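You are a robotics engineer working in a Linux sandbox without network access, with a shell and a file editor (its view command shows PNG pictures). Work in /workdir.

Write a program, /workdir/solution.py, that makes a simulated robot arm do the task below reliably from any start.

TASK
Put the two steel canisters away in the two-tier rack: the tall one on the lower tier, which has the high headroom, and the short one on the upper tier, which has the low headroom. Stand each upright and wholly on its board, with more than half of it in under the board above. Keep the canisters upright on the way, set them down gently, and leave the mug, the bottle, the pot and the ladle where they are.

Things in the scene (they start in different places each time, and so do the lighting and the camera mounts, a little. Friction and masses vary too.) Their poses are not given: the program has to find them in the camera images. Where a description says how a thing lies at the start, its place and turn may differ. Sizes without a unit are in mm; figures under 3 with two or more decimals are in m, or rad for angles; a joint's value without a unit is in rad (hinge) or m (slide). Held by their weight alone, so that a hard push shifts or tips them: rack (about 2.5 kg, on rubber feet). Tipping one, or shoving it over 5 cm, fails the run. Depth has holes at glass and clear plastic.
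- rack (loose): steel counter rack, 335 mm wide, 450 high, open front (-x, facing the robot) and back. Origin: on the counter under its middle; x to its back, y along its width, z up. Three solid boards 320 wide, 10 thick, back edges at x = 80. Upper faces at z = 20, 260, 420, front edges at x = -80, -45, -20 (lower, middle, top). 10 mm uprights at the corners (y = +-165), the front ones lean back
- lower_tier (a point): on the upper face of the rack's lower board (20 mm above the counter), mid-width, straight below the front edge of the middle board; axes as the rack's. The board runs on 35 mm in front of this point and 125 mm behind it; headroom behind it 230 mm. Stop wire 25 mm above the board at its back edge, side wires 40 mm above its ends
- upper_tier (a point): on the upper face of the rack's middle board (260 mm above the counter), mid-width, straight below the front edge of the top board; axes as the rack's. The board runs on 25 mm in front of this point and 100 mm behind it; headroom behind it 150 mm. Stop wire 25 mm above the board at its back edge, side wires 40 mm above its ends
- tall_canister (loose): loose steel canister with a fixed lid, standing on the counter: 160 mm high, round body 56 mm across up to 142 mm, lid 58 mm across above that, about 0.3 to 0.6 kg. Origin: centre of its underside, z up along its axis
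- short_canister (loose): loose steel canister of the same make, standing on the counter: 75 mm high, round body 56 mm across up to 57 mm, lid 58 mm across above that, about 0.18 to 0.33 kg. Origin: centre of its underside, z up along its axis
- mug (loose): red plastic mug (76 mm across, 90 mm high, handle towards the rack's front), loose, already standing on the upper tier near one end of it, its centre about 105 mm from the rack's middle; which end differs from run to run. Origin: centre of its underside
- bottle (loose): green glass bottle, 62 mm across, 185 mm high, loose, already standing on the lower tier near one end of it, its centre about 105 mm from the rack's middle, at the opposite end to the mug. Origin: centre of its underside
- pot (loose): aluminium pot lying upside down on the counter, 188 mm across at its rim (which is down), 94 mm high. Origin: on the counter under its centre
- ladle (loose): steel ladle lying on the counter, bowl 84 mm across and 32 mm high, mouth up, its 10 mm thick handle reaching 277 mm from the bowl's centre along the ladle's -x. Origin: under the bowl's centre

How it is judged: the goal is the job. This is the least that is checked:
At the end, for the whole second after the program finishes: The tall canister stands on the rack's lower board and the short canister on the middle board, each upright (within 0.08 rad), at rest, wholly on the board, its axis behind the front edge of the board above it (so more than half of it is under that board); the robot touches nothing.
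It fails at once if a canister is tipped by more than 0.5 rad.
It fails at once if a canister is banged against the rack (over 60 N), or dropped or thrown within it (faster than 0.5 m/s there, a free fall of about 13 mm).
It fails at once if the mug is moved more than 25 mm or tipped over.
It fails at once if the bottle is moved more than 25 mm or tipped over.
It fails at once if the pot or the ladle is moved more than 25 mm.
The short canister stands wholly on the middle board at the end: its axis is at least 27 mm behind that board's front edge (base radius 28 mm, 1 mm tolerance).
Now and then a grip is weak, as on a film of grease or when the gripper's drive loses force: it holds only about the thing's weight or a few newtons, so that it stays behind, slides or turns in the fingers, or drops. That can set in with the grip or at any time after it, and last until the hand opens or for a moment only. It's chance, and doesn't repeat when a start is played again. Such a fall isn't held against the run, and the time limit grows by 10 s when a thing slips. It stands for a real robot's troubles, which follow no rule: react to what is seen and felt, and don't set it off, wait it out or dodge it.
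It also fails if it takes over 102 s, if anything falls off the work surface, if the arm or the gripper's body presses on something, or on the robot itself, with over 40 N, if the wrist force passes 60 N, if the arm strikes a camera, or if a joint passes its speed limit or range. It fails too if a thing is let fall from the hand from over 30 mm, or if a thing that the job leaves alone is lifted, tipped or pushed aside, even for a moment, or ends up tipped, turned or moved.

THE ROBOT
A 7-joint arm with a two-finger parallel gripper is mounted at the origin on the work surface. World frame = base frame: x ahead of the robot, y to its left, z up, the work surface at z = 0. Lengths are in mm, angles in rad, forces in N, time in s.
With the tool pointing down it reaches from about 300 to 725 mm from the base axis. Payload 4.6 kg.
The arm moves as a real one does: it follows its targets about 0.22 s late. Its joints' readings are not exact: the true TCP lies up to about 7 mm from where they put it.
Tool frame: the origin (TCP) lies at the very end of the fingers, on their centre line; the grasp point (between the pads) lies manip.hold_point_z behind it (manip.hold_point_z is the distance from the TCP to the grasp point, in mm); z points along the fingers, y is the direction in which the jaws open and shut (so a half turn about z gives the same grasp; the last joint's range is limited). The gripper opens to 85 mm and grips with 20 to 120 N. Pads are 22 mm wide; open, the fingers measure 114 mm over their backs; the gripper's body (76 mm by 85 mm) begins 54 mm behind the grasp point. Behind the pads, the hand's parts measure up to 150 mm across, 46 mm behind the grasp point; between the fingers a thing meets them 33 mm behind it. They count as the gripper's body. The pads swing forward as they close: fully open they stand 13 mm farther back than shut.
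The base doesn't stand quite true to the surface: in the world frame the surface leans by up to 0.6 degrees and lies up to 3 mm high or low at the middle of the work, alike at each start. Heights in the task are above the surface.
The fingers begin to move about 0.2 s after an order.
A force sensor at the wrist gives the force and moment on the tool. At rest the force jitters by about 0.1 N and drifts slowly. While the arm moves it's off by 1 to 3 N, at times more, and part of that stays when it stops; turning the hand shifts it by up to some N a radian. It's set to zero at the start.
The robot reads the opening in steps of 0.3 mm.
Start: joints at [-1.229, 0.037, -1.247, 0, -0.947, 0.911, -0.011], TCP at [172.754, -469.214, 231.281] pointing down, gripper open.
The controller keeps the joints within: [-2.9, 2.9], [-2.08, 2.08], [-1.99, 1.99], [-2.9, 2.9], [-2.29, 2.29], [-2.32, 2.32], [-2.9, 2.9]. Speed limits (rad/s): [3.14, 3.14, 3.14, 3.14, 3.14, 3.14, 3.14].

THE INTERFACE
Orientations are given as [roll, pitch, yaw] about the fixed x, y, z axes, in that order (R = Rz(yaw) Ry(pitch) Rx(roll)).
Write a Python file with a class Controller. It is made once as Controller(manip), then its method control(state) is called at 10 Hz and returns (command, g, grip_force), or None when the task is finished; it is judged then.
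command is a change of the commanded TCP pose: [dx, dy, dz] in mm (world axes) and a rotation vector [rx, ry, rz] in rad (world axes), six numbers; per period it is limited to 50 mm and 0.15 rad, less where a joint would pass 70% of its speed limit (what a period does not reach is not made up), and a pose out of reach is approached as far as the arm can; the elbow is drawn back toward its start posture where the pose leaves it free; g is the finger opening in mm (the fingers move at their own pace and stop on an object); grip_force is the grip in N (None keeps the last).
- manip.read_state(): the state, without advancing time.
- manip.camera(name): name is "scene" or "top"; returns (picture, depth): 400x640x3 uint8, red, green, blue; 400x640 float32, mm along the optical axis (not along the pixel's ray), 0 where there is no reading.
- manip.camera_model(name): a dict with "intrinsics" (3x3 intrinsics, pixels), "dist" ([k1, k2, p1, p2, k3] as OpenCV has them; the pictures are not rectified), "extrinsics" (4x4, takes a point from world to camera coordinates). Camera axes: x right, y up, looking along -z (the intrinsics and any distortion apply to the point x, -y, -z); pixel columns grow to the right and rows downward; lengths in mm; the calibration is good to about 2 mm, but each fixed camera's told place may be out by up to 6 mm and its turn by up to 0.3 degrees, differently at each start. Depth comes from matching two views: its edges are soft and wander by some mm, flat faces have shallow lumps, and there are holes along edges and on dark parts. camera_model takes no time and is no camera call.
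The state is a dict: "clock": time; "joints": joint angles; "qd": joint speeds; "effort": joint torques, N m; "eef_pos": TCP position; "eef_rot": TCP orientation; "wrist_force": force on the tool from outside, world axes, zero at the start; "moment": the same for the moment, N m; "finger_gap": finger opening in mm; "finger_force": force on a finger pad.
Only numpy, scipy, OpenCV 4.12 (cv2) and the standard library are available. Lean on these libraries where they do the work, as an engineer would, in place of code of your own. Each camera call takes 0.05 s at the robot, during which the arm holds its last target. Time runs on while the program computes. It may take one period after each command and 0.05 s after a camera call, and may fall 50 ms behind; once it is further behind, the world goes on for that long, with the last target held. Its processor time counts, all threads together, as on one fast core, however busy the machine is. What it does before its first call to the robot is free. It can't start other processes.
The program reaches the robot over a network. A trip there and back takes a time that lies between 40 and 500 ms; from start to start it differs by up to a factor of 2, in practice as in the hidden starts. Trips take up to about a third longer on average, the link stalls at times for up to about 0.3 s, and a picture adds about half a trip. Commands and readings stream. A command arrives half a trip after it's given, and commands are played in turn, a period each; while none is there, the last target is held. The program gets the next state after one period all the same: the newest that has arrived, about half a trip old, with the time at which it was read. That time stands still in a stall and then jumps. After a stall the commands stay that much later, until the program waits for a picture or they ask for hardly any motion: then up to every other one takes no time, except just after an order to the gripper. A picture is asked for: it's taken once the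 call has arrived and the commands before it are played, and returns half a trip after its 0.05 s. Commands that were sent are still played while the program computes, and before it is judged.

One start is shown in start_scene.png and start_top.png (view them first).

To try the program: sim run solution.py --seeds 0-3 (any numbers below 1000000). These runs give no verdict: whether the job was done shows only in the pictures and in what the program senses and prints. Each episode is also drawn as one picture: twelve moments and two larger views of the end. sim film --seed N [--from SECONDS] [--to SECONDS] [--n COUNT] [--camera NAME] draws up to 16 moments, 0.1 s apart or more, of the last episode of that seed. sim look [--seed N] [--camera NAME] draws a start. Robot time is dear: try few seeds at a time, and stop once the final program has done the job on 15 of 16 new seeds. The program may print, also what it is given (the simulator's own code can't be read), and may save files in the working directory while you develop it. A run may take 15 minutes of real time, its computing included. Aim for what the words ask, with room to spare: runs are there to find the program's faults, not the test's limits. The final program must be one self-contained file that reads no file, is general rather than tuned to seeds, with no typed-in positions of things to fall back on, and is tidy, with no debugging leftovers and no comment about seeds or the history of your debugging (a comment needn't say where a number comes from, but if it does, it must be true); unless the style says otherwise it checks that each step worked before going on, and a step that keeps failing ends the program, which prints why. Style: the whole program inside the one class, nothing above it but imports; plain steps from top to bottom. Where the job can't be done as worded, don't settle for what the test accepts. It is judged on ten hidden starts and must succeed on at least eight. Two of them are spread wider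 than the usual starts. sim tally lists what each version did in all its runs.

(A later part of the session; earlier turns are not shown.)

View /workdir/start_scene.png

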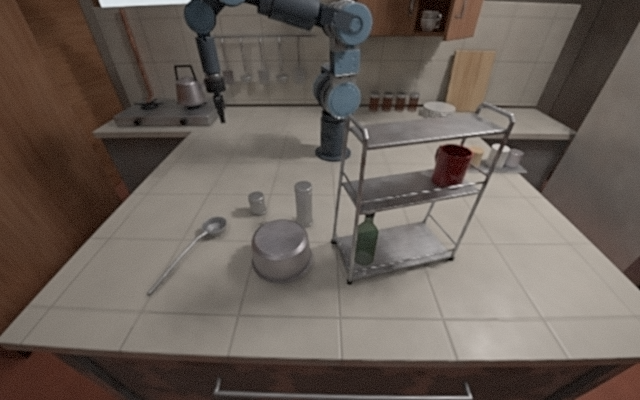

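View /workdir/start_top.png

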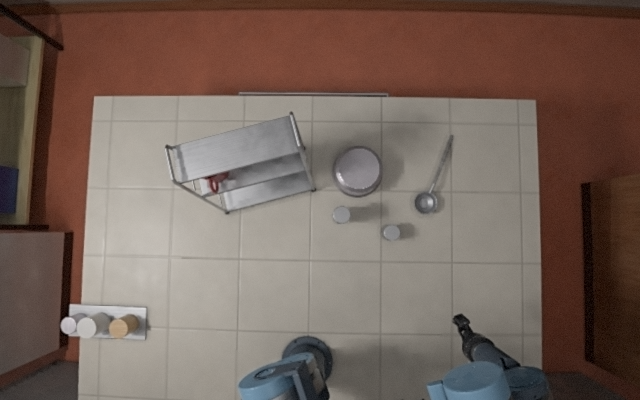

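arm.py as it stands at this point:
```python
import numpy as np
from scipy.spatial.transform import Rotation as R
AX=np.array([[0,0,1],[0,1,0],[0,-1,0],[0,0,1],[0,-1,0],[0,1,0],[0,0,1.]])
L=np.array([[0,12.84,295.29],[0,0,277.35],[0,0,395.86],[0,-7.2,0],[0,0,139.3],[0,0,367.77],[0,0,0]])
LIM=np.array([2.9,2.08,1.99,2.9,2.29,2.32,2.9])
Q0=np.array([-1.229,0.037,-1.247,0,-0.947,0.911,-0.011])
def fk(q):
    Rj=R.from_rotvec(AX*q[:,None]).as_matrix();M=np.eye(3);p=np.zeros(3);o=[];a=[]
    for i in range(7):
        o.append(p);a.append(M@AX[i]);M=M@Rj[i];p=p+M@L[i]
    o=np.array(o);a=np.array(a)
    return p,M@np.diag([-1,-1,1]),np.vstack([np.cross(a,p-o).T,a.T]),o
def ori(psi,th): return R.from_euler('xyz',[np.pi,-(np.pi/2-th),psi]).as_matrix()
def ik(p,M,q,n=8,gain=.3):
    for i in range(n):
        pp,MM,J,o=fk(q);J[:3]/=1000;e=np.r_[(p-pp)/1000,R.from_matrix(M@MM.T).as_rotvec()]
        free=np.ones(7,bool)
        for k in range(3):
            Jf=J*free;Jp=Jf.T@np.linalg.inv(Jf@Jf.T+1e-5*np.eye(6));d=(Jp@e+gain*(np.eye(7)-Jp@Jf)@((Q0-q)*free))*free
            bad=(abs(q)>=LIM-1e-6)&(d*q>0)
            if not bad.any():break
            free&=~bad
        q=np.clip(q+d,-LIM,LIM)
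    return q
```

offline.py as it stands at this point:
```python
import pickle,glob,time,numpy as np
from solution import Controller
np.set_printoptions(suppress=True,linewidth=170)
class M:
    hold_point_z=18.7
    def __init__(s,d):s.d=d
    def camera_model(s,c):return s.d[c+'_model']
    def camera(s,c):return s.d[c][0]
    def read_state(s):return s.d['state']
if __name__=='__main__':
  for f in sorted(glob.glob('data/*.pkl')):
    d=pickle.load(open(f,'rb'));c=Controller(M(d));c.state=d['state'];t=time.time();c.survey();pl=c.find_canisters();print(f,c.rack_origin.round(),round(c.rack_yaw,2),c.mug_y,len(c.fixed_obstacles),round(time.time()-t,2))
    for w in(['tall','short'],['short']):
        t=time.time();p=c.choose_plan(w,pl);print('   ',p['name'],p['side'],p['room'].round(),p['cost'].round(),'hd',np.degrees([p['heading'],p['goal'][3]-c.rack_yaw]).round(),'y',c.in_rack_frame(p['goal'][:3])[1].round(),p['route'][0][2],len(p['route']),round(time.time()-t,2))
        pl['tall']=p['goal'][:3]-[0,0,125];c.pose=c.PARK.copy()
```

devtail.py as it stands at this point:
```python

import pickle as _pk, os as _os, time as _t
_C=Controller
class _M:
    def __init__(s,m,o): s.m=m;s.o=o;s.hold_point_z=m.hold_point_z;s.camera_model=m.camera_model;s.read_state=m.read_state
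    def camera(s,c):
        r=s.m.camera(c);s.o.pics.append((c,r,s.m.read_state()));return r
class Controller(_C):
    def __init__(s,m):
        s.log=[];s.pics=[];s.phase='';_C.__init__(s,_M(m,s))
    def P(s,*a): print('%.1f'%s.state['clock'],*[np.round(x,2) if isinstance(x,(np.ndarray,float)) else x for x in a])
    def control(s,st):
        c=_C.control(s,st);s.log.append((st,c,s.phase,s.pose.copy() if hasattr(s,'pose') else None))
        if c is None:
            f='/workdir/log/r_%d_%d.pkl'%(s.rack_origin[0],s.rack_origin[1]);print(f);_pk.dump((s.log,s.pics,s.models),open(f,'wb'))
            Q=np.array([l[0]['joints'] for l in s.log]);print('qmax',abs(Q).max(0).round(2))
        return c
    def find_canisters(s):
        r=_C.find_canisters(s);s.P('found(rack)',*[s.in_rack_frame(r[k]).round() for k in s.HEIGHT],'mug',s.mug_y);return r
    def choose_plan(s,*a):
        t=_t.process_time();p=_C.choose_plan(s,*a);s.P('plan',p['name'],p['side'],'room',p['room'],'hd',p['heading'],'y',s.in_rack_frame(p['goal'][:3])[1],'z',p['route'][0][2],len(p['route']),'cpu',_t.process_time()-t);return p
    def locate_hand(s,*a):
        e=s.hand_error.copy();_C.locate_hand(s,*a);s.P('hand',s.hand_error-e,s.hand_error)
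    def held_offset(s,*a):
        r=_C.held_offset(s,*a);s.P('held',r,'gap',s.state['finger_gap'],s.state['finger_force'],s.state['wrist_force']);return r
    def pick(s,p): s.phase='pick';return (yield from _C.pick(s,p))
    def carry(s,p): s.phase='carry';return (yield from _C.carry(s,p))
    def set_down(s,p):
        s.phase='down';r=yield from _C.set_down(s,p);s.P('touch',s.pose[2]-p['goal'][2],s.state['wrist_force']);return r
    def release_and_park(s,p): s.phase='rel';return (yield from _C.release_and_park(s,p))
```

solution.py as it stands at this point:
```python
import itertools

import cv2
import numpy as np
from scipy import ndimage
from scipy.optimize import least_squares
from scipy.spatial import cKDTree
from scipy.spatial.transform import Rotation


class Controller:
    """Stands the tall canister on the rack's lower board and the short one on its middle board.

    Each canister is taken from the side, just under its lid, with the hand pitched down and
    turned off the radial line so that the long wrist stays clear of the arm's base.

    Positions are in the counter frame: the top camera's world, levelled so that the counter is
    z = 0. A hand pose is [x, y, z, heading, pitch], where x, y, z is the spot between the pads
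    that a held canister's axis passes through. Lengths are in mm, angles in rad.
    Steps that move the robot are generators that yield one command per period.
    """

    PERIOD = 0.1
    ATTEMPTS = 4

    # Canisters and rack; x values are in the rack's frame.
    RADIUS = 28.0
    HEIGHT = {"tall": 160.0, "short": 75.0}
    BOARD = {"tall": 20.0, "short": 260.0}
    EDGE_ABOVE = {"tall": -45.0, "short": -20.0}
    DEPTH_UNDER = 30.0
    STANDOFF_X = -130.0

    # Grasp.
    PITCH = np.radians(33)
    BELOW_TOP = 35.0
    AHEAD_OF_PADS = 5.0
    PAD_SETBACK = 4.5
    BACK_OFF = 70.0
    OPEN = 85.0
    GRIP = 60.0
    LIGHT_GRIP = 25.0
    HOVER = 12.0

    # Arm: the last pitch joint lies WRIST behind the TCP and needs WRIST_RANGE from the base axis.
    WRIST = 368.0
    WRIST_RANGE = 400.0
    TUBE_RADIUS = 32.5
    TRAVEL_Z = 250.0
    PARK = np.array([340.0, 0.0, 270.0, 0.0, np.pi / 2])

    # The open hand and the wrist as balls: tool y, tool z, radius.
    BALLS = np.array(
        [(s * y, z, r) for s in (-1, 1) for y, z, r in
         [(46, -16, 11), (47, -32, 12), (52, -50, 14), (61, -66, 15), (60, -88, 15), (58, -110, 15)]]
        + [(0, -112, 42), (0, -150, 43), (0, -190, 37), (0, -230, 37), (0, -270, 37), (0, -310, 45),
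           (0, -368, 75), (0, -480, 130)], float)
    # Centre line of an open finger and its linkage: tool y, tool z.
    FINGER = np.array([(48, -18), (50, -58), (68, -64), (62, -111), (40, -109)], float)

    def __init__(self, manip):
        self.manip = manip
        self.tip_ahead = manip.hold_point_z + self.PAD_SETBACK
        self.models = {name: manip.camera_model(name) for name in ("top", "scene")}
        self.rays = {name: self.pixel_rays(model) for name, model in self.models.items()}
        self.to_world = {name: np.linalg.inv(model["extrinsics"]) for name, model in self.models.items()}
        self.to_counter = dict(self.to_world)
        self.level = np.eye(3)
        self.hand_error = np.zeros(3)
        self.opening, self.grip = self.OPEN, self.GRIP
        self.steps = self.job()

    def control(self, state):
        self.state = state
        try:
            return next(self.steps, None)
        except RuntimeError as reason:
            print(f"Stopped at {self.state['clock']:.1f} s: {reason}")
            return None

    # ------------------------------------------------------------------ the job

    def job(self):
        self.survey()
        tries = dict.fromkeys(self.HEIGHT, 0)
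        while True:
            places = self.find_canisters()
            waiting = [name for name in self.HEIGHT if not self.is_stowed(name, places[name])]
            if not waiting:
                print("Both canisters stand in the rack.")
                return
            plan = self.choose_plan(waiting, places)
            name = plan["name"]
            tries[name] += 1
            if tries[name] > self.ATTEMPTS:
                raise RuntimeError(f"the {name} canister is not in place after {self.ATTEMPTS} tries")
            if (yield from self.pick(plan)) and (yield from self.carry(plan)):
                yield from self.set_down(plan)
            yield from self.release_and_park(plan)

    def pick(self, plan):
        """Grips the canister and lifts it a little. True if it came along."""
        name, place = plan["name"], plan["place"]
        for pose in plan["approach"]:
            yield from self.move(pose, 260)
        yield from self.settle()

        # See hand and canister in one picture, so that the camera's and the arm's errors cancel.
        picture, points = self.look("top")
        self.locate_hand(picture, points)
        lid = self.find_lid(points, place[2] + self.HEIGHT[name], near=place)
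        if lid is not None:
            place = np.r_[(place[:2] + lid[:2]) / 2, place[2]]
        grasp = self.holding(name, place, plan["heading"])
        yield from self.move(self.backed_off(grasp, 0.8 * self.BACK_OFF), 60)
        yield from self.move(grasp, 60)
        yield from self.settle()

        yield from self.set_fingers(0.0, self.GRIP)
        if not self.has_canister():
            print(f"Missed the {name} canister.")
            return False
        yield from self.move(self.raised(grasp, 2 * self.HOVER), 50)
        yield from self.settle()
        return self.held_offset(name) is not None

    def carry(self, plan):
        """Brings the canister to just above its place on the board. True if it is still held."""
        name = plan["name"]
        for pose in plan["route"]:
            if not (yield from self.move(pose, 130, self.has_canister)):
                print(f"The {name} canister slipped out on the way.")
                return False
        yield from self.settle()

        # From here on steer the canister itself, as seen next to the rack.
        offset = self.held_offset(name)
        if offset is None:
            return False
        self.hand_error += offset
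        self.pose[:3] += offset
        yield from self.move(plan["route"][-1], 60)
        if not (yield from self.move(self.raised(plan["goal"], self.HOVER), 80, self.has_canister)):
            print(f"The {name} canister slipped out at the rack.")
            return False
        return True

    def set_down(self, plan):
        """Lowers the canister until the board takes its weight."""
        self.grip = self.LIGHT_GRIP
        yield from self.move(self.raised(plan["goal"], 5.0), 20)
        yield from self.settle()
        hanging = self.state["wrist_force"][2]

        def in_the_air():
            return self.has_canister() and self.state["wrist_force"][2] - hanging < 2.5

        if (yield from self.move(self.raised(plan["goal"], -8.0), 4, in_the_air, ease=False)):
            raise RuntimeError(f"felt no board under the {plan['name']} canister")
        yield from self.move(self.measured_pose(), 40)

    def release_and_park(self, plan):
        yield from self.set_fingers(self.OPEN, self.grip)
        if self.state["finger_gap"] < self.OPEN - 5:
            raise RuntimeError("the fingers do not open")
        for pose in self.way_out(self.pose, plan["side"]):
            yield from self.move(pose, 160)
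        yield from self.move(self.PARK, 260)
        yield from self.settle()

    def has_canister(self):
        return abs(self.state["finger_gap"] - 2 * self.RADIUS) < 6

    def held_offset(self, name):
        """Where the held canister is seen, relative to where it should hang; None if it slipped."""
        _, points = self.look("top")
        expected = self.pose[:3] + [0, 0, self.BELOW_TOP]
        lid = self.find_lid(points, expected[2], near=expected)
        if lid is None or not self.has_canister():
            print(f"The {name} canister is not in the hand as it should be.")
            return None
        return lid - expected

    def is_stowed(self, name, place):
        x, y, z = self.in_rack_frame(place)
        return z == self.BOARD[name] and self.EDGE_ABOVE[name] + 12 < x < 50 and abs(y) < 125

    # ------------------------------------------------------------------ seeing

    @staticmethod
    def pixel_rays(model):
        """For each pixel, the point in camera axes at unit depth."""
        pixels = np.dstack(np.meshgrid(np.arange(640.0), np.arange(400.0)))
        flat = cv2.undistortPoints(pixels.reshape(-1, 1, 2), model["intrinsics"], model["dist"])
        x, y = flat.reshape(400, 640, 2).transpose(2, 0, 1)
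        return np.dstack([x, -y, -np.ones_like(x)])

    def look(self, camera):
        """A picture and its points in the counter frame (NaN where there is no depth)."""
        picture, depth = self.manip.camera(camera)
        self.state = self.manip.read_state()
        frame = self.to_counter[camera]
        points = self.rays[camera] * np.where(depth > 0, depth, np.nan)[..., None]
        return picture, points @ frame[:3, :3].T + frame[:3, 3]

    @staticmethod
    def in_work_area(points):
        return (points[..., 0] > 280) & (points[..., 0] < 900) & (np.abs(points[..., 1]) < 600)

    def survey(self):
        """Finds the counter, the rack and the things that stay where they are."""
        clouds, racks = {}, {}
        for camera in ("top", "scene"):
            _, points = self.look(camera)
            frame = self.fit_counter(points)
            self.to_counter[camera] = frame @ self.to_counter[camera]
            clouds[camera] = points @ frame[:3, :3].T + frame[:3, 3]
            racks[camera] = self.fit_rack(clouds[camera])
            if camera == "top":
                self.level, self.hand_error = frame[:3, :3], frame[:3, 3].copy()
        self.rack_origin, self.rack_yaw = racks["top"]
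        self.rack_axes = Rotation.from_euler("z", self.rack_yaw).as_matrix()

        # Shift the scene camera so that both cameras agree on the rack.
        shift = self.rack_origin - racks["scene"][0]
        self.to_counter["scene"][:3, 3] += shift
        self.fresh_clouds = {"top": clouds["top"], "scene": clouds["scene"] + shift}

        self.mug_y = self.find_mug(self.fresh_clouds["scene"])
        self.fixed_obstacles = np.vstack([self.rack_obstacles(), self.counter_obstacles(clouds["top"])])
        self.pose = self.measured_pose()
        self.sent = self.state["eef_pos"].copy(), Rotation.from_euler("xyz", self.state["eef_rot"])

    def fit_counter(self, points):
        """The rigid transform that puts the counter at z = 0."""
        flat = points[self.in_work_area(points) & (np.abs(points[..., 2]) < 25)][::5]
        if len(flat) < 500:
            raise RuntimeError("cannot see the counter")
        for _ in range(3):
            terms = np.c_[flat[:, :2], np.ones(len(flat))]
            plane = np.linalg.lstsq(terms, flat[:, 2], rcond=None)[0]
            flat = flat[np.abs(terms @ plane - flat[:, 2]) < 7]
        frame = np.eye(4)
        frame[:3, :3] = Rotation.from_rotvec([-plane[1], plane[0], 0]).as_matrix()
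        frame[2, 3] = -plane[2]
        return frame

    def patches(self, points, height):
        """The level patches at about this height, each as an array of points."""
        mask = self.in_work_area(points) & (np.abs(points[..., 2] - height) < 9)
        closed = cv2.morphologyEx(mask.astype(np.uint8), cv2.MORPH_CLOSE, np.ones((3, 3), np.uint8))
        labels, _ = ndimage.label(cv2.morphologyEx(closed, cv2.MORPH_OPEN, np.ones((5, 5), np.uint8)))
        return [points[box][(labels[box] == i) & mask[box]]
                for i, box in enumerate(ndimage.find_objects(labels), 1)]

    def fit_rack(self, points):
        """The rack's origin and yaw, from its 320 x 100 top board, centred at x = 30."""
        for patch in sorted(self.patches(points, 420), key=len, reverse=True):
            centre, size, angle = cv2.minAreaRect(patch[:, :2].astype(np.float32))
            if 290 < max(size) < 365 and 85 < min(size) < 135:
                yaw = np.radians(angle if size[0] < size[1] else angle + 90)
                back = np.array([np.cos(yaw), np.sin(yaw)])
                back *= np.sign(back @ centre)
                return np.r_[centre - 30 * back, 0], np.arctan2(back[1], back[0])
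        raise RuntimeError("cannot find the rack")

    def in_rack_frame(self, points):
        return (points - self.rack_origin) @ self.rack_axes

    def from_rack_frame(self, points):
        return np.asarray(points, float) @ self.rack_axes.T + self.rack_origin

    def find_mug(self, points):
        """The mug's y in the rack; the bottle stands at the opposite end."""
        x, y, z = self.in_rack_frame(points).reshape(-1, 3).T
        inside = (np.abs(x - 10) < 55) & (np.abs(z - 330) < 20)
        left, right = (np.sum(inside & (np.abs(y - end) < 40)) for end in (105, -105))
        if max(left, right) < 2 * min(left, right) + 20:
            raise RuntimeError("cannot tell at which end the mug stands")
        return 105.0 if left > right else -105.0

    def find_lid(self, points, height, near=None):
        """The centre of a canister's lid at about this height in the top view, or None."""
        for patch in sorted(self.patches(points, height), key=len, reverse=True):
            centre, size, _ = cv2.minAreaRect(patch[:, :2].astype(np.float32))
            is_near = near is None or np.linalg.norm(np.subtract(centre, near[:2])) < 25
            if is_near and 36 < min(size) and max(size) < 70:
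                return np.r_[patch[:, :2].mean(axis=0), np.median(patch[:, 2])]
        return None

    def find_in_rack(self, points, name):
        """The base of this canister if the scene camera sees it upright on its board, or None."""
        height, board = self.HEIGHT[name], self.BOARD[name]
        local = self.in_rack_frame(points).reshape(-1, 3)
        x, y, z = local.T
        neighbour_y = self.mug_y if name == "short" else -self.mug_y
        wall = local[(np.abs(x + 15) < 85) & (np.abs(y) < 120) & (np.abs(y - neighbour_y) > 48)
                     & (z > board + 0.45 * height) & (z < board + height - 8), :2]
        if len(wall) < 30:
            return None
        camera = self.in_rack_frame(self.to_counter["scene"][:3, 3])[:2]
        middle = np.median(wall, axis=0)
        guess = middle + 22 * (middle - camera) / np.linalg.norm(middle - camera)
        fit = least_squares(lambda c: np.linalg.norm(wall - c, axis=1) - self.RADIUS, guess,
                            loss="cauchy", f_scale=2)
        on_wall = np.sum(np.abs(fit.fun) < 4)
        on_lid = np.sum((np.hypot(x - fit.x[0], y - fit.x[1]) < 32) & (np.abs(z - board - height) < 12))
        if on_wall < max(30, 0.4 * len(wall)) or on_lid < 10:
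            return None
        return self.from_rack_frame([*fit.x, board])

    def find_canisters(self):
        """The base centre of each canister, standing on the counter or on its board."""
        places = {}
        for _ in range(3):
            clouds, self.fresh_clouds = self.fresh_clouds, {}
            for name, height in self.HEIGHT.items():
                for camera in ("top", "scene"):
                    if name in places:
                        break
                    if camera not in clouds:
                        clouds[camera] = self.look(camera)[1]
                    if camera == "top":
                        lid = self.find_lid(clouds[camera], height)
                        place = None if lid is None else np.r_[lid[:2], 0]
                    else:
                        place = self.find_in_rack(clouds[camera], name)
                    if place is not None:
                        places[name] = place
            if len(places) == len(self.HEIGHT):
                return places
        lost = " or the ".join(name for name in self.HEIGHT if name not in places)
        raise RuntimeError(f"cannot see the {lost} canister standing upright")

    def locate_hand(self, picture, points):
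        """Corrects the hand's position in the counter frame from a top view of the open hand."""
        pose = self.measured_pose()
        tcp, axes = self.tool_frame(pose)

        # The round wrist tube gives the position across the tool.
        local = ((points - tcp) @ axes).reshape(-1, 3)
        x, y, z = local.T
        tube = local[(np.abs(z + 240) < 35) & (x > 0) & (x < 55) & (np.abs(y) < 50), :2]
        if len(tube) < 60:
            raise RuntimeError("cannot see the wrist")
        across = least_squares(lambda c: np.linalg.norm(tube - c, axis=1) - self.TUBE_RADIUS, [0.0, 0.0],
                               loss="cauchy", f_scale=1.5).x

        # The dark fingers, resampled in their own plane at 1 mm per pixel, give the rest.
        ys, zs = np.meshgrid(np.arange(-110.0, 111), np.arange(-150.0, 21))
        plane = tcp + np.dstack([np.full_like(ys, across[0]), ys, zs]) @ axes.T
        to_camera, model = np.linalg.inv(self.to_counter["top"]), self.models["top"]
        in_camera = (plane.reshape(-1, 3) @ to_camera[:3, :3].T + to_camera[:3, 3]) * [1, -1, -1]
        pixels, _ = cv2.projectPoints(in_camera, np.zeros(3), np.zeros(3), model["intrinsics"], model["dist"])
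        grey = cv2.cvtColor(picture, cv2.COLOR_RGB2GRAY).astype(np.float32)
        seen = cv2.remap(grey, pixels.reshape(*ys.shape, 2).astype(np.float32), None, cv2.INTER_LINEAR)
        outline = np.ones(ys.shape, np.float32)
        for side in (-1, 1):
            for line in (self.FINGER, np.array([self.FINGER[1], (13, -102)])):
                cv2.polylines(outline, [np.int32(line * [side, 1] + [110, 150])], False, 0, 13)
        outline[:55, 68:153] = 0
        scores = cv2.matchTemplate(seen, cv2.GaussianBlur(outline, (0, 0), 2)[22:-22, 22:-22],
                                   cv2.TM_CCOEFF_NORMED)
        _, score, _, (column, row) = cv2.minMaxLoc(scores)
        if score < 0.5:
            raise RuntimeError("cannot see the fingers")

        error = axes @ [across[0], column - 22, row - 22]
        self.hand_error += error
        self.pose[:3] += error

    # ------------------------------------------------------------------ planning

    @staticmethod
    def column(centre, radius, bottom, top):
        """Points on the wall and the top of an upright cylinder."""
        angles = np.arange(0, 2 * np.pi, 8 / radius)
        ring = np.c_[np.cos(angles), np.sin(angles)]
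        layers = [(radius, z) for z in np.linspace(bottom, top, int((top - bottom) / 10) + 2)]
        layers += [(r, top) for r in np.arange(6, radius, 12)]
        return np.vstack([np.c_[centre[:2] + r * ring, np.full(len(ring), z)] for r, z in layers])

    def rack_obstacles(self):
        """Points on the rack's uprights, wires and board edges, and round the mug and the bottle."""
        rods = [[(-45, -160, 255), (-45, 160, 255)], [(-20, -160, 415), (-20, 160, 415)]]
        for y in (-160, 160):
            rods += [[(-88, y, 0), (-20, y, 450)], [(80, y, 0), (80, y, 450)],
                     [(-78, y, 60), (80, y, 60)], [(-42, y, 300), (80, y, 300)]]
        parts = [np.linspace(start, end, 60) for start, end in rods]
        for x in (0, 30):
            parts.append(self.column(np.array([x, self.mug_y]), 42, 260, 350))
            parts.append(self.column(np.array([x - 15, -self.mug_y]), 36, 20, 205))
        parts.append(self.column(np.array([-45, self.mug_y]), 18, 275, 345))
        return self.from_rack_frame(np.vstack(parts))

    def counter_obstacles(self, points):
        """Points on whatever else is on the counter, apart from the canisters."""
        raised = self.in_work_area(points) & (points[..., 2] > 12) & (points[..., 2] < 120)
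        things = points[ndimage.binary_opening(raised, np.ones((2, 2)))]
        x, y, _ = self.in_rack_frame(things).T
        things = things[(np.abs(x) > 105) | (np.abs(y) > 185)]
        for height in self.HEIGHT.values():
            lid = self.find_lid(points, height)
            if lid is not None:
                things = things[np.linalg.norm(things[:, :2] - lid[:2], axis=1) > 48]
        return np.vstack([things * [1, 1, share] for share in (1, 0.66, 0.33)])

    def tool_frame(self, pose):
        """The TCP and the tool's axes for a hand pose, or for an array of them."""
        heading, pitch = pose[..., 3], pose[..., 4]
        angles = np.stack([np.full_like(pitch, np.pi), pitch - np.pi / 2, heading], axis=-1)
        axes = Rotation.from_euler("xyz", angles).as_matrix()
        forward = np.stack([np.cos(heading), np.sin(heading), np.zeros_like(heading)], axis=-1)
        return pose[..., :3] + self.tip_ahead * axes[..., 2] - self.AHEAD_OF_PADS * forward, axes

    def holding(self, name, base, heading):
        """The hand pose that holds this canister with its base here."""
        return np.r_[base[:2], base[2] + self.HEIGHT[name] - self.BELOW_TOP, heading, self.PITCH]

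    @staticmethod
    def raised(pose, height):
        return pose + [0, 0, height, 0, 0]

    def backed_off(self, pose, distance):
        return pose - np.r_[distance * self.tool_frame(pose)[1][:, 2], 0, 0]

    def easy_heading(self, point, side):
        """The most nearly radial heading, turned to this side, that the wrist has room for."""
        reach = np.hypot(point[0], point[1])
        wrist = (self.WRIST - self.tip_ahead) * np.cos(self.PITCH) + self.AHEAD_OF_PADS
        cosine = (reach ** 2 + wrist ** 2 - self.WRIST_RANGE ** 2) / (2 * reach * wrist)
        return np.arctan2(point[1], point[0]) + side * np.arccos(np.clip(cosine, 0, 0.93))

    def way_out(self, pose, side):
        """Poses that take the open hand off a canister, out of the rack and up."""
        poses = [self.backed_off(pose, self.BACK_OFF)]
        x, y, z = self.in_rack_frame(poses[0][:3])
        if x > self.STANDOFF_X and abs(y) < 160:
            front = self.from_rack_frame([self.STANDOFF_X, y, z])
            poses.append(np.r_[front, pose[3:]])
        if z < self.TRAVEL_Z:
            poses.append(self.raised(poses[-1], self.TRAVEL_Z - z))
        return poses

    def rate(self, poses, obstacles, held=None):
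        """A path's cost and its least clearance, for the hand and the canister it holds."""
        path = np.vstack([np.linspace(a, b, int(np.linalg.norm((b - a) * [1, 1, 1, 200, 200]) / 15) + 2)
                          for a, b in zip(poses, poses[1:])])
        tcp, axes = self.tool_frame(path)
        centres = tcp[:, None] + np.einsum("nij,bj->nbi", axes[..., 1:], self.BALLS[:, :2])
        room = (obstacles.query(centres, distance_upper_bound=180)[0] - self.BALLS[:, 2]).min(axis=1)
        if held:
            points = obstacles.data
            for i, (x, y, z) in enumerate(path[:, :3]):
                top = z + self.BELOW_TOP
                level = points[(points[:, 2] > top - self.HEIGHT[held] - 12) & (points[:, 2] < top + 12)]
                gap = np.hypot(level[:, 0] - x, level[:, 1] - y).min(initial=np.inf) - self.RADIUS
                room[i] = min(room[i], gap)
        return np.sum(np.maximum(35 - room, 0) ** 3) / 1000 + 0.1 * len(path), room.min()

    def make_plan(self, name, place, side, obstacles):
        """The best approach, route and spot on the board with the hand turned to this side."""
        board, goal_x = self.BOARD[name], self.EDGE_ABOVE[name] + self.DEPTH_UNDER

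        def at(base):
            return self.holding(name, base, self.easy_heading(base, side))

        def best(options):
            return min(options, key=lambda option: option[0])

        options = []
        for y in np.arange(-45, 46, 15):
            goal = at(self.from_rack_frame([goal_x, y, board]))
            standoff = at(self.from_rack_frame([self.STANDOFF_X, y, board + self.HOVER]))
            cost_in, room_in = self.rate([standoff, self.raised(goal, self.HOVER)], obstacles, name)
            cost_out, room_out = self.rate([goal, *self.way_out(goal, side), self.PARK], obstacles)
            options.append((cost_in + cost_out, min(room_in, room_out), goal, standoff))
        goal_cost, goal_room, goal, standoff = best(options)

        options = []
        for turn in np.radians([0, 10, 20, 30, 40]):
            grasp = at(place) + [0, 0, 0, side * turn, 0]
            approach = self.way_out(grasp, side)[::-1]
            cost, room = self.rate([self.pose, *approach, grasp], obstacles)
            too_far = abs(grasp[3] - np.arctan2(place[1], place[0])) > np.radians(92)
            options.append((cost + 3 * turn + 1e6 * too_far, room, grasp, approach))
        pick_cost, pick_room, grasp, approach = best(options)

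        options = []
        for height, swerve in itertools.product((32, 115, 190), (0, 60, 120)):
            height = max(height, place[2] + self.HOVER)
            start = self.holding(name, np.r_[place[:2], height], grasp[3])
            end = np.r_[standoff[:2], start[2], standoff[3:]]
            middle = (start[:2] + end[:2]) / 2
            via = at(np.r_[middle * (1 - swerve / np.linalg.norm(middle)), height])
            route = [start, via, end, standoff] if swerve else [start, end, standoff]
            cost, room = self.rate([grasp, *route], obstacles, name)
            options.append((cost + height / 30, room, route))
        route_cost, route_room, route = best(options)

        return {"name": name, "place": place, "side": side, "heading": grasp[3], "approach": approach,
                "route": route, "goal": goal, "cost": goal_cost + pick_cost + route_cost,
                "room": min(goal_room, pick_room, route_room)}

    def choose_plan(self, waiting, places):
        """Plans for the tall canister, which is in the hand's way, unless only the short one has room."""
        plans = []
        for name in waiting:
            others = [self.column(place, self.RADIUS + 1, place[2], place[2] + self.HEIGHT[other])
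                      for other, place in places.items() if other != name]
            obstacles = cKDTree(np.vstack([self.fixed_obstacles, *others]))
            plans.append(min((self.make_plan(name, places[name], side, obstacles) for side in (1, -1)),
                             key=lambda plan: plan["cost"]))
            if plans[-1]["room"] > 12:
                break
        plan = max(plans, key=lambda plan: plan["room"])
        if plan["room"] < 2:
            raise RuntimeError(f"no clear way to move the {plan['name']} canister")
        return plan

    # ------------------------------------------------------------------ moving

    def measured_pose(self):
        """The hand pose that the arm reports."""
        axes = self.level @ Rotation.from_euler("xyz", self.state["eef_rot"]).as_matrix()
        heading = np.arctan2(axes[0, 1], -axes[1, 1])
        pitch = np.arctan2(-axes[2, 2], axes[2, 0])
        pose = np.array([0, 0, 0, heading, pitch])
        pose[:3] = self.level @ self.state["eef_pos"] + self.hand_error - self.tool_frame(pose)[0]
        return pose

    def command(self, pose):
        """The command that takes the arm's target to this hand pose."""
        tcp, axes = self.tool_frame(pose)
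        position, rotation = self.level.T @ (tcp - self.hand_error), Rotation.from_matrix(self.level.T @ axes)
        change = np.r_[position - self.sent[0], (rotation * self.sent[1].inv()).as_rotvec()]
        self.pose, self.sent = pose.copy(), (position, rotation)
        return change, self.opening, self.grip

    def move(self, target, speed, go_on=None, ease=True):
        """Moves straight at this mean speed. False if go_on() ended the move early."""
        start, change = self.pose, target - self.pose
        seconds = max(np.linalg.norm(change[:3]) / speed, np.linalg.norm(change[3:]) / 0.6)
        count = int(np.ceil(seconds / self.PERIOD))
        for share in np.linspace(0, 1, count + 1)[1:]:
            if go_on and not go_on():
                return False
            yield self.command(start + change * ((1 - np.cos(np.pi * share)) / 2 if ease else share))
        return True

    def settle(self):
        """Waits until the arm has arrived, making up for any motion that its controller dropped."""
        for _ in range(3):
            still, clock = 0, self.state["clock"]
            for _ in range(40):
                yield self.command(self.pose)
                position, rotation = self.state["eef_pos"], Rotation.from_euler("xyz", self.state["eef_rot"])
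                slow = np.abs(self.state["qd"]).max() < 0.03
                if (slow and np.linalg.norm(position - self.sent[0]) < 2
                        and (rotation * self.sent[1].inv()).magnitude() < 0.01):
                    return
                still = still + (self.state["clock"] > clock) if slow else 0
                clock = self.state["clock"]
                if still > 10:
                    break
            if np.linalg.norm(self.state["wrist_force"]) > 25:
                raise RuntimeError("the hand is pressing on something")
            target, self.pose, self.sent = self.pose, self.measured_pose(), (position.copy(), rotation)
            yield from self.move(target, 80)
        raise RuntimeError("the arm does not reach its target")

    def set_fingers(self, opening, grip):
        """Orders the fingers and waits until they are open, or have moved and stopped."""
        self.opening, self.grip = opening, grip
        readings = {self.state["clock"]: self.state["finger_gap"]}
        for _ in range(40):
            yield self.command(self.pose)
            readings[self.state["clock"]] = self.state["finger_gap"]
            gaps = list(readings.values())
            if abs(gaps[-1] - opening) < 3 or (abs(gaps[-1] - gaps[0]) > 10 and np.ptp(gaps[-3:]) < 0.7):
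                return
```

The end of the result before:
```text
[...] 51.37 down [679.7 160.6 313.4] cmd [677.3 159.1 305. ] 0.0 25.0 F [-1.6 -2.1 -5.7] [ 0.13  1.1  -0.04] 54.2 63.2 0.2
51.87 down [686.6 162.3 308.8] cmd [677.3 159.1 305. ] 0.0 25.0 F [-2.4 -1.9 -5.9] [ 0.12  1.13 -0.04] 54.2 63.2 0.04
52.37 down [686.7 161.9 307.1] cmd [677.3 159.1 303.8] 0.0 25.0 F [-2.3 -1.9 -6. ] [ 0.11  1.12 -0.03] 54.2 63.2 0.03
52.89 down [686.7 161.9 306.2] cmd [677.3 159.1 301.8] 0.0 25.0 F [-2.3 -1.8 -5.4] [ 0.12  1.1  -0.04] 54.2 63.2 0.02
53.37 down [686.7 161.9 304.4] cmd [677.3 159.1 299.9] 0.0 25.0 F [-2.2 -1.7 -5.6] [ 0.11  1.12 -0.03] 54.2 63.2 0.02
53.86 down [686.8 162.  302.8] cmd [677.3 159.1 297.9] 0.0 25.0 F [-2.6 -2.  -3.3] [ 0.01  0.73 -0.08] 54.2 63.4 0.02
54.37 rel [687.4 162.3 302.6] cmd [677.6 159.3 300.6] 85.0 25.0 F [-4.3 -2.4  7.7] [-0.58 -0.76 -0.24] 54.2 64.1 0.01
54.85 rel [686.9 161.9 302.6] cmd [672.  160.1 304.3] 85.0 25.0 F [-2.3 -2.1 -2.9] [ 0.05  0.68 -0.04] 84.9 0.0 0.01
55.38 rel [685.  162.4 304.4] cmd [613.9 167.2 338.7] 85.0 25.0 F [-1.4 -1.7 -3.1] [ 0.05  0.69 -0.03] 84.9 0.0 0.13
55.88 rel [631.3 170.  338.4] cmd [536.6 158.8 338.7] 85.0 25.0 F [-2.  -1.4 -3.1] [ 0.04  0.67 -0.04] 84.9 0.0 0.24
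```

```bash
cd /workdir; cat > ed1.py <<'E'
import re
s=open('solution.py').read()
def rep(a,b):
    global s
    assert s.count(a)==1,a
    s=s.replace(a,b)
def method(name,new):
    global s
    m=re.search(r'    def %s\(.*?(?=\n\n    (def |@|# ---)|\Z)'%name,s,re.S);assert m,name
    s=s[:m.start()]+new.strip('\n')+s[m.end():]
if __name__=='__main__':
  rep('''            if (yield from self.pick(plan)) and (yield from self.carry(plan)):
                yield from self.set_down(plan)
''','''            if (yield from self.pick(plan)):
                yield from self.carry(plan)
            if self.has_canister():
                yield from self.set_down(name)
''')
  rep("    LIGHT_GRIP = 25.0\n","")
  rep("self.opening, self.grip = self.OPEN, self.GRIP","self.opening = self.OPEN")
  rep("return change, self.opening, self.grip","return change, self.opening, self.GRIP")
  rep("self.set_fingers(0.0, self.GRIP)","self.set_fingers(0.0)")
  rep("self.set_fingers(self.OPEN, self.grip)","self.set_fingers(self.OPEN)")
  rep("def set_fingers(self, opening, grip)","def set_fingers(self, opening)")
  rep("self.opening, self.grip = opening, grip","self.opening = opening")
  rep('''        yield from self.move(self.raised(grasp, 2 * self.HOVER), 50)
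        yield from self.settle()
        return self.held_offset(name) is not None
''','''        yield from self.move(self.raised(grasp, 2 * self.HOVER), 50)
        yield from self.settle()
        offset = self.held_offset(name)
        if offset is None or offset[2] < -10:
            print(f"The {name} canister did not come up with the hand.")
            return False
        return True
''')
  method('carry','''
    def carry(self, plan):
        """Brings the canister to just above its place on the board, or stops where it slips."""
        name = plan["name"]
        for pose in plan["route"]:
            if not (yield from self.move(pose, 130, self.has_canister)):
                print(f"The {name} canister slipped out on the way.")
                return
        yield from self.settle()

        # From here on steer the canister itself, as seen next to the rack.
        offset = self.held_offset(name)
        if offset is None:
            print(f"The {name} canister is no longer in the hand as it should be.")
            return
        self.hand_error += offset
        self.pose[:3] += offset
        yield from self.move(plan["route"][-1], 60)
        if not (yield from self.move(self.raised(plan["goal"], self.HOVER), 80, self.has_canister)):
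            print(f"The {name} canister slipped out at the rack.")
''')
  method('set_down','''
    def set_down(self, name):
        """Lowers the held canister until the board or the counter below takes its weight."""
        x, y, _ = self.in_rack_frame(self.pose[:3])
        floor = self.BOARD[name] if x > -80 and abs(y) < 160 else 0.0
        standing = self.holding(name, np.r_[self.pose[:2], floor], self.pose[3])
        yield from self.move(self.raised(standing, 5.0), 60)
        yield from self.settle()
        hanging = self.state["wrist_force"][2]
        while self.has_canister() and self.state["wrist_force"][2] - hanging < 2.0:
            if self.pose[2] < standing[2] - 15:
                raise RuntimeError(f"felt nothing under the {name} canister")
            # The readings come late: staying close to them bounds the force at the touch.
            lead = self.measured_pose()[2] - self.pose[2]
            yield self.command(self.raised(self.pose, -np.clip(2.2 - lead, 0, 0.4)))
        yield self.command(np.r_[self.pose[:2], self.measured_pose()[2] - 0.3, self.pose[3:]])
''')
  method('held_offset','''
    def held_offset(self, name):
        """Where the held canister's lid is seen, relative to where it should be; None if it is not there."""
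        expected = self.pose[:3] + [0, 0, self.BELOW_TOP]
        for _ in range(2):
            _, points = self.look("top")
            if not self.has_canister():
                break
            for sunk in (0, 10, 20, 30, 40):
                lid = self.find_lid(points, expected[2] - sunk, near=expected)
                if lid is not None:
                    return lid - expected
        return None
''')
  rep('''                     & (z > board + 0.45 * height) & (z < board + height - 8), :2]
''','''                     & (z > board + 35) & (z < board + height + 5)]
        wall, heights = wall[:, :2], wall[:, 2] - board
''')
  rep('''        on_wall = np.sum(np.abs(fit.fun) < 4)
        on_lid = np.sum((np.hypot(x - fit.x[0], y - fit.x[1]) < 32) & (np.abs(z - board - height) < 12))
        if on_wall < max(30, 0.4 * len(wall)) or on_lid < 10:
            return None
''','''        # The board above may hide the top, so ask only for more height than a lying canister has.
        if np.sum(np.abs(fit.fun) < 4) < 30 or np.sum((fit.fun < 4) & (heights > min(height - 8, 90))) < 15:
            return None
''')
  rep('''        fit = least_squares(lambda c: np.linalg.norm(wall - c, axis=1) - self.RADIUS, guess,
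                            loss="cauchy", f_scale=2)
''','''        below_lid = heights < height - 10
        fit = least_squares(lambda c: np.linalg.norm(wall[below_lid] - c, axis=1) - self.RADIUS, guess,
                            loss="cauchy", f_scale=2)
        within = np.linalg.norm(wall - fit.x, axis=1) < self.RADIUS + 4
''')
  rep("np.sum((fit.fun < 4) & (heights","np.sum(within & (heights")
  rep("poses.append(np.r_[front, pose[3:]])","poses.append(np.r_[front, self.easy_heading(front, side), self.PITCH])")
  method('settle','''
    def settle(self):
        """Waits until the hand has arrived, making up for any motion that the arm's controller dropped."""
        for _ in range(3):
            readings = {}
            for _ in range(40):
                yield self.command(self.pose)
                position, rotation = self.state["eef_pos"], Rotation.from_euler("xyz", self.state["eef_rot"])
                readings[self.state["clock"]] = position
                track = np.array(list(readings.values()))
                arrived = (np.linalg.norm(position - self.sent[0]) < 2
                           and (rotation * self.sent[1].inv()).magnitude() < 0.01)
                if arrived and len(track) > 1 and np.linalg.norm(track[-1] - track[-2]) < 0.5:
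                    return
                if len(track) > 12 and np.ptp(track[-12:], axis=0).max() < 1:
                    break
            if np.linalg.norm(self.state["wrist_force"]) > 25:
                raise RuntimeError("the hand is pressing on something")
            target, self.pose, self.sent = self.pose, self.measured_pose(), (position.copy(), rotation)
            yield from self.move(target, 80)
        raise RuntimeError("the arm does not reach its target")
''')
  rep("def move(self, target, speed, go_on=None, ease=True)","def move(self, target, speed, go_on=None)")
  rep("((1 - np.cos(np.pi * share)) / 2 if ease else share))","(1 - np.cos(np.pi * share)) / 2)")
  open('solution.py','w').write(s)
E
python3 ed1.py
sed -i "s/s.pose\[2\]-p\['goal'\]\[2\]/s.pose[2]-s.HEIGHT[p]+s.BELOW_TOP/" devtail.py
cat > synth.py <<'E'
# planner + emulated arm on random layouts (no simulator)
from offline import *
import arm,sys
from scipy.spatial.transform import Rotation as R
d=pickle.load(open(sorted(glob.glob('data/*.pkl'))[0],'rb'))
def trial(seed):
    g=np.random.default_rng(seed);c=Controller(M(d));c.state=dict(d['state'])
    c.rack_origin=np.array([g.uniform(600,700),g.uniform(100,330),0]);c.rack_yaw=g.uniform(-.05,.5);c.rack_axes=R.from_euler('z',c.rack_yaw).as_matrix();c.mug_y=g.choice([-105.,105])
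    pot=np.array([g.uniform(660,740),g.uniform(-220,-150)]);lad=np.array([g.uniform(560,640),g.uniform(-500,-420)])
    c.fixed_obstacles=np.vstack([c.rack_obstacles(),c.column(pot,88,0,94),c.column(lad,42,0,32)])
    while 1:
        pl={k:np.array([g.uniform(400,620),g.uniform(-400,80),0]) for k in c.HEIGHT}
        if np.linalg.norm(pl['tall']-pl['short'])>88 and all(np.hypot(*(c.fixed_obstacles-p).T[:2]).min()>60 for p in pl.values()):break
    c.pose=c.measured_pose();c.sent=c.state['eef_pos'],R.from_euler('xyz',c.state['eef_rot']);q=arm.Q0.copy();w=['tall','short'];out=[]
    while w:
        try:p=c.choose_plan(w,pl)
        except RuntimeError as e: return seed,str(e),pl
        n=p['name'];w.remove(n);gr=c.holding(n,pl[n],p['heading'])
        segs=[(a,260,'app') for a in p['approach']]+[(gr,60,'gr')]+[(a,130,'route') for a in p['route']]+[(c.raised(p['goal'],12),80,'in'),(p['goal'],20,'dn')]+[(a,160,'out') for a in c.way_out(p['goal'],p['side'])]+[(c.PARK,260,'park')]
        v=(0,'');m=(9,'');e=0;T=0
        for a,sp,tag in segs:
            for _ in c.move(a,sp):
                T+=.1;q2=arm.ik(c.sent[0],c.sent[1].as_matrix(),q,3,.012);v=max(v,(round(abs(q2-q).max()*10,2),tag+str(abs(q2-q).argmax()+1)));q=q2
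                mm=np.delete(arm.LIM-abs(q),2);m=min(m,(round(mm.min(),2),tag+str(np.delete(np.arange(1,8),2)[mm.argmin()])));e=max(e,np.linalg.norm(arm.fk(q)[0]-c.sent[0]))
            if tag in('gr','dn','park'): q=arm.ik(c.sent[0],c.sent[1].as_matrix(),q,5,.06)
        out.append('%s s%+d room %2.0f z%3.0f v%.1f %-6s m%.2f %-6s e%.1f T%.0f'%(n[0],p['side'],p['room'],p['route'][0][2],*v,*m,e,T));pl[n]=p['goal'][:3]-[0,0,c.HEIGHT[n]-35]
    return seed,*out
if __name__=='__main__':
    from multiprocessing import Pool
    for r in Pool(4).imap(trial,range(int(sys.argv[1]))):print(*r,sep=' | ')
E
OMP_NUM_THREADS=1 python3 synth.py 60
```

```text
0 | t s-1 room 27 z157 v2.1 app7   m0.70 out5   e0.6 T13 | s s-1 room  7 z 72 v1.6 app7   m0.60 route7 e1.6 T15
1 | t s-1 room 28 z157 v3.0 app1   m0.78 gr7    e1.5 T12 | s s-1 room 32 z 72 v1.4 park7  m0.65 gr7    e1.7 T16
2 | t s+1 room 26 z157 v1.5 park7  m0.78 gr7    e0.5 T13 | s s-1 room 26 z 72 v1.6 park7  m0.53 route5 e1.4 T16
3 | t s+1 room 19 z240 v1.7 app6   m0.66 app5   e2.6 T16 | s s+1 room 30 z 72 v1.9 app7   m0.67 gr7    e0.4 T14
4 | t s+1 room 26 z157 v1.4 park7  m0.86 app5   e1.1 T13 | s s+1 room 31 z 72 v2.0 app7   m0.59 gr7    e0.3 T14
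5 | t s-1 room 27 z157 v3.6 app1   m0.63 app5   e1.7 T11 | s s+1 room 25 z 72 v1.6 app7   m0.60 route7 e2.1 T16
6 | t s-1 room 27 z157 v1.8 park7  m0.43 route5 e2.3 T13 | s s+1 room 26 z 72 v1.8 app7   m0.53 gr7    e0.0 T14
7 | t s-1 room 26 z240 v1.9 app1   m0.82 app5   e1.6 T13 | s s+1 room 27 z 72 v1.6 app7   m0.70 gr7    e0.6 T14
8 | t s-1 room 28 z157 v2.9 app1   m0.76 gr7    e1.8 T13 | s s-1 room 32 z 72 v1.5 park7  m0.63 route7 e1.6 T16
9 | t s-1 room 24 z157 v2.7 app1   m0.74 gr7    e1.8 T12 | s s+1 room 30 z 72 v1.7 app1   m0.68 route5 e1.9 T15
10 | t s+1 room 27 z157 v1.4 park7  m0.75 route7 e1.4 T14 | s s+1 room 31 z 72 v1.6 app7   m0.74 gr7    e1.5 T12
11 | t s-1 room 24 z240 v1.9 app1   m0.80 out5   e0.7 T14 | s s+1 room 28 z 72 v1.8 app7   m0.56 gr7    e0.6 T14
12 | t s-1 room 27 z157 v2.1 app1   m0.79 route7 e0.9 T13 | s s-1 room 32 z 72 v1.5 app7   m0.55 gr7    e1.6 T16
13 | t s-1 room 25 z157 v2.1 app1   m0.88 app5   e1.8 T11 | s s+1 room 29 z 72 v1.8 app7   m0.61 gr7    e0.2 T14
14 | t s+1 room 26 z157 v1.5 park7  m0.90 park5  e0.1 T13 | s s-1 room 25 z 72 v1.5 app7   m0.66 gr7    e1.5 T15
15 | t s-1 room 27 z157 v3.0 app1   m0.77 app5   e1.3 T11 | s s-1 room 32 z 72 v1.6 app7   m0.70 gr7    e1.3 T14
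16 | t s-1 room 28 z157 v2.2 app1   m0.86 route7 e0.7 T13 | s s-1 room 29 z 72 v1.7 app7   m0.54 gr7    e1.3 T14
17 | t s-1 room 24 z157 v2.4 app1   m0.87 park5  e0.1 T11 | s s+1 room 30 z 72 v2.4 app1   m0.67 gr7    e1.3 T15
18 | t s-1 room 28 z240 v1.9 app7   m0.75 route5 e1.6 T15 | s s-1 room 32 z 72 v1.7 app7   m0.61 gr7    e1.7 T14
19 | t s-1 room 28 z157 v2.4 app1   m0.80 route7 e1.4 T13 | s s-1 room 28 z 72 v1.7 app7   m0.69 gr7    e1.6 T13
20 | t s-1 room 26 z240 v2.0 app7   m0.78 route5 e1.2 T14 | s s-1 room 32 z 72 v1.8 app7   m0.53 gr7    e1.5 T14
21 | t s+1 room 25 z157 v1.5 app6   m0.85 route7 e2.2 T14 | s s-1 room 29 z 72 v1.6 app7   m0.71 gr7    e1.6 T14
22 | t s-1 room 25 z157 v3.0 app1   m0.72 app7   e0.0 T11 | s s-1 room 32 z 72 v2.2 app7   m0.30 app5   e1.3 T16
23 | t s-1 room 28 z157 v2.0 app1   m0.88 route7 e1.3 T13 | s s-1 room 31 z 72 v1.4 park7  m0.69 gr7    e1.6 T15
24 | t s+1 room 23 z157 v1.5 park7  m0.78 out5   e0.8 T14 | s s-1 room 29 z 72 v1.6 park7  m0.58 route5 e2.1 T16
25 | t s-1 room 22 z157 v2.9 app1   m0.79 gr7    e0.2 T11 | s s+1 room 24 z 72 v2.1 app7   m0.59 gr7    e0.2 T14
26 | t s-1 room 26 z240 v1.8 park7  m0.74 app5   e1.1 T14 | s s-1 room 32 z 72 v1.5 park7  m0.57 route7 e1.4 T15
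27 | t s-1 room 28 z157 v3.1 app1   m0.73 app5   e2.0 T11 | s s-1 room 27 z 72 v1.5 park7  m0.65 route7 e1.4 T16
28 | t s-1 room 26 z240 v2.4 app1   m0.82 gr7    e1.7 T14 | s s+1 room 28 z 72 v1.9 app7   m0.60 gr7    e2.1 T15
29 | t s-1 room 25 z157 v2.3 app7   m0.78 route5 e1.1 T13 | s s-1 room 17 z 72 v1.6 park7  m0.57 route7 e1.5 T15
30 | t s-1 room 28 z240 v3.0 app1   m0.71 out5   e0.6 T13 | s s-1 room 29 z 72 v1.9 app7   m0.55 gr7    e0.9 T13
31 | t s+1 room 27 z157 v1.5 park7  m0.88 gr7    e1.7 T13 | s s-1 room 25 z 72 v1.8 app7   m0.52 gr7    e1.5 T13
32 | t s-1 room 25 z157 v2.0 app7   m0.63 route5 e1.7 T13 | s s-1 room 31 z 72 v1.6 park7  m0.60 route7 e1.7 T17
33 | t s+1 room 27 z157 v1.4 park7  m0.78 gr7    e1.6 T14 | s s-1 room 26 z 72 v1.6 park7  m0.40 route5 e1.8 T17
34 | t s-1 room 28 z157 v2.4 app7   m0.77 out5   e1.0 T13 | s s-1 room 32 z 72 v1.6 park1  m0.65 route7 e1.7 T15
35 | t s+1 room 27 z157 v1.5 park7  m0.70 app7   e0.7 T14 | s s+1 room 23 z 72 v1.6 app1   m0.65 app5   e1.8 T16
36 | t s+1 room 23 z240 v1.4 park7  m0.86 out5   e0.0 T16 | s s+1 room 31 z 72 v2.0 app7   m0.67 gr7    e0.7 T14
37 | t s-1 room 28 z157 v2.1 app7   m0.45 route5 e1.9 T14 | s s-1 room 32 z 72 v1.6 app7   m0.63 route7 e1.6 T14
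38 | t s+1 room 27 z157 v1.5 park7  m0.73 out5   e0.7 T13 | s s-1 room 26 z 72 v1.6 park7  m0.63 route5 e1.6 T17
39 | t s-1 room 28 z240 v2.3 app7   m0.71 out5   e0.7 T14 | s s-1 room 32 z 72 v1.5 app7   m0.62 gr7    e1.7 T15
40 | t s+1 room 27 z157 v1.4 park7  m0.89 gr7    e1.1 T13 | s s-1 room 26 z 72 v1.4 park7  m0.55 route5 e2.3 T17
41 | t s-1 room 28 z157 v2.7 app1   m0.81 gr7    e1.8 T12 | s s-1 room 32 z 72 v1.7 app7   m0.70 gr7    e2.2 T14
42 | t s+1 room 27 z240 v1.5 park7  m0.78 app7   e0.7 T15 | s s-1 room 26 z 72 v1.8 app7   m0.63 gr7    e1.6 T13
43 | t s-1 room 26 z157 v2.3 app7   m0.73 out5   e0.9 T12 | s s-1 room 31 z 72 v1.6 app6   m0.58 app5   e1.8 T17
44 | t s+1 room 18 z157 v1.5 park7  m0.73 app7   e0.3 T14 | s s-1 room 29 z 72 v1.7 park7  m0.57 gr7    e0.8 T15
45 | t s-1 room 24 z157 v2.7 app1   m0.70 route7 e0.0 T12 | s s+1 room 30 z 72 v1.6 app7   m0.70 gr7    e0.6 T13
46 | t s-1 room 24 z157 v2.6 app1   m0.85 gr7    e0.0 T11 | s s-1 room 26 z 72 v1.5 app7   m0.64 route7 e1.7 T15
47 | t s-1 room 26 z157 v1.9 app7   m0.73 route7 e1.4 T13 | s s-1 room 31 z 72 v1.7 app7   m0.70 gr7    e1.5 T14
48 | t s-1 room 25 z157 v1.8 park7  m0.59 route5 e1.9 T13 | s s-1 room 31 z 72 v1.5 park7  m0.45 route5 e1.7 T17
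49 | t s-1 room 28 z157 v1.8 app7   m0.33 route5 e0.9 T14 | s s-1 room 25 z 72 v1.6 app7   m0.61 route7 e2.2 T15
50 | t s-1 room 26 z157 v2.0 app7   m0.57 route5 e1.7 T13 | s s-1 room 31 z 72 v2.0 app7   m0.56 gr7    e1.4 T14
51 | t s-1 room 26 z240 v3.2 app1   m0.72 app7   e1.9 T12 | s s-1 room 31 z 72 v1.8 app7   m0.64 gr7    e1.6 T13
52 | t s-1 room 27 z157 v2.0 app7   m0.52 route5 e2.0 T14 | s s+1 room 26 z 72 v1.6 app7   m0.75 route7 e2.0 T16
53 | no clear way to move the tall canister | {'tall': array([619.62495163, -30.9802386 ,   0.        ]), 'short': array([616.95366417, 222.05899141, 260.        ])}
54 | no clear way to move the tall canister | {'tall': array([549.99149965,  -3.34300651,   0.        ]), 'short': array([631.96640045, 174.21235274, 260.        ])}
55 | t s-1 room 28 z240 v2.4 app7   m0.78 gr7    e0.0 T15 | s s-1 room 32 z 72 v1.9 app7   m0.55 gr7    e1.5 T13
56 | t s+1 room 28 z157 v1.5 park7  m0.75 out5   e1.1 T14 | s s+1 room 32 z 72 v2.1 app7   m0.55 gr7    e0.3 T14
57 | t s+1 room 25 z157 v1.4 park7  m0.73 route7 e1.1 T15 | s s+1 room 30 z 72 v1.9 app7   m0.71 gr7    e1.3 T14
58 | t s-1 room 28 z157 v2.8 app1   m0.82 app5   e0.8 T12 | s s-1 room 32 z 72 v1.5 park7  m0.64 route7 e1.5 T16
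59 | t s-1 room 28 z157 v3.5 app1   m0.69 app5   e1.9 T12 | s s-1 room 31 z 72 v1.6 app7   m0.64 gr7    e1.6 T14
```

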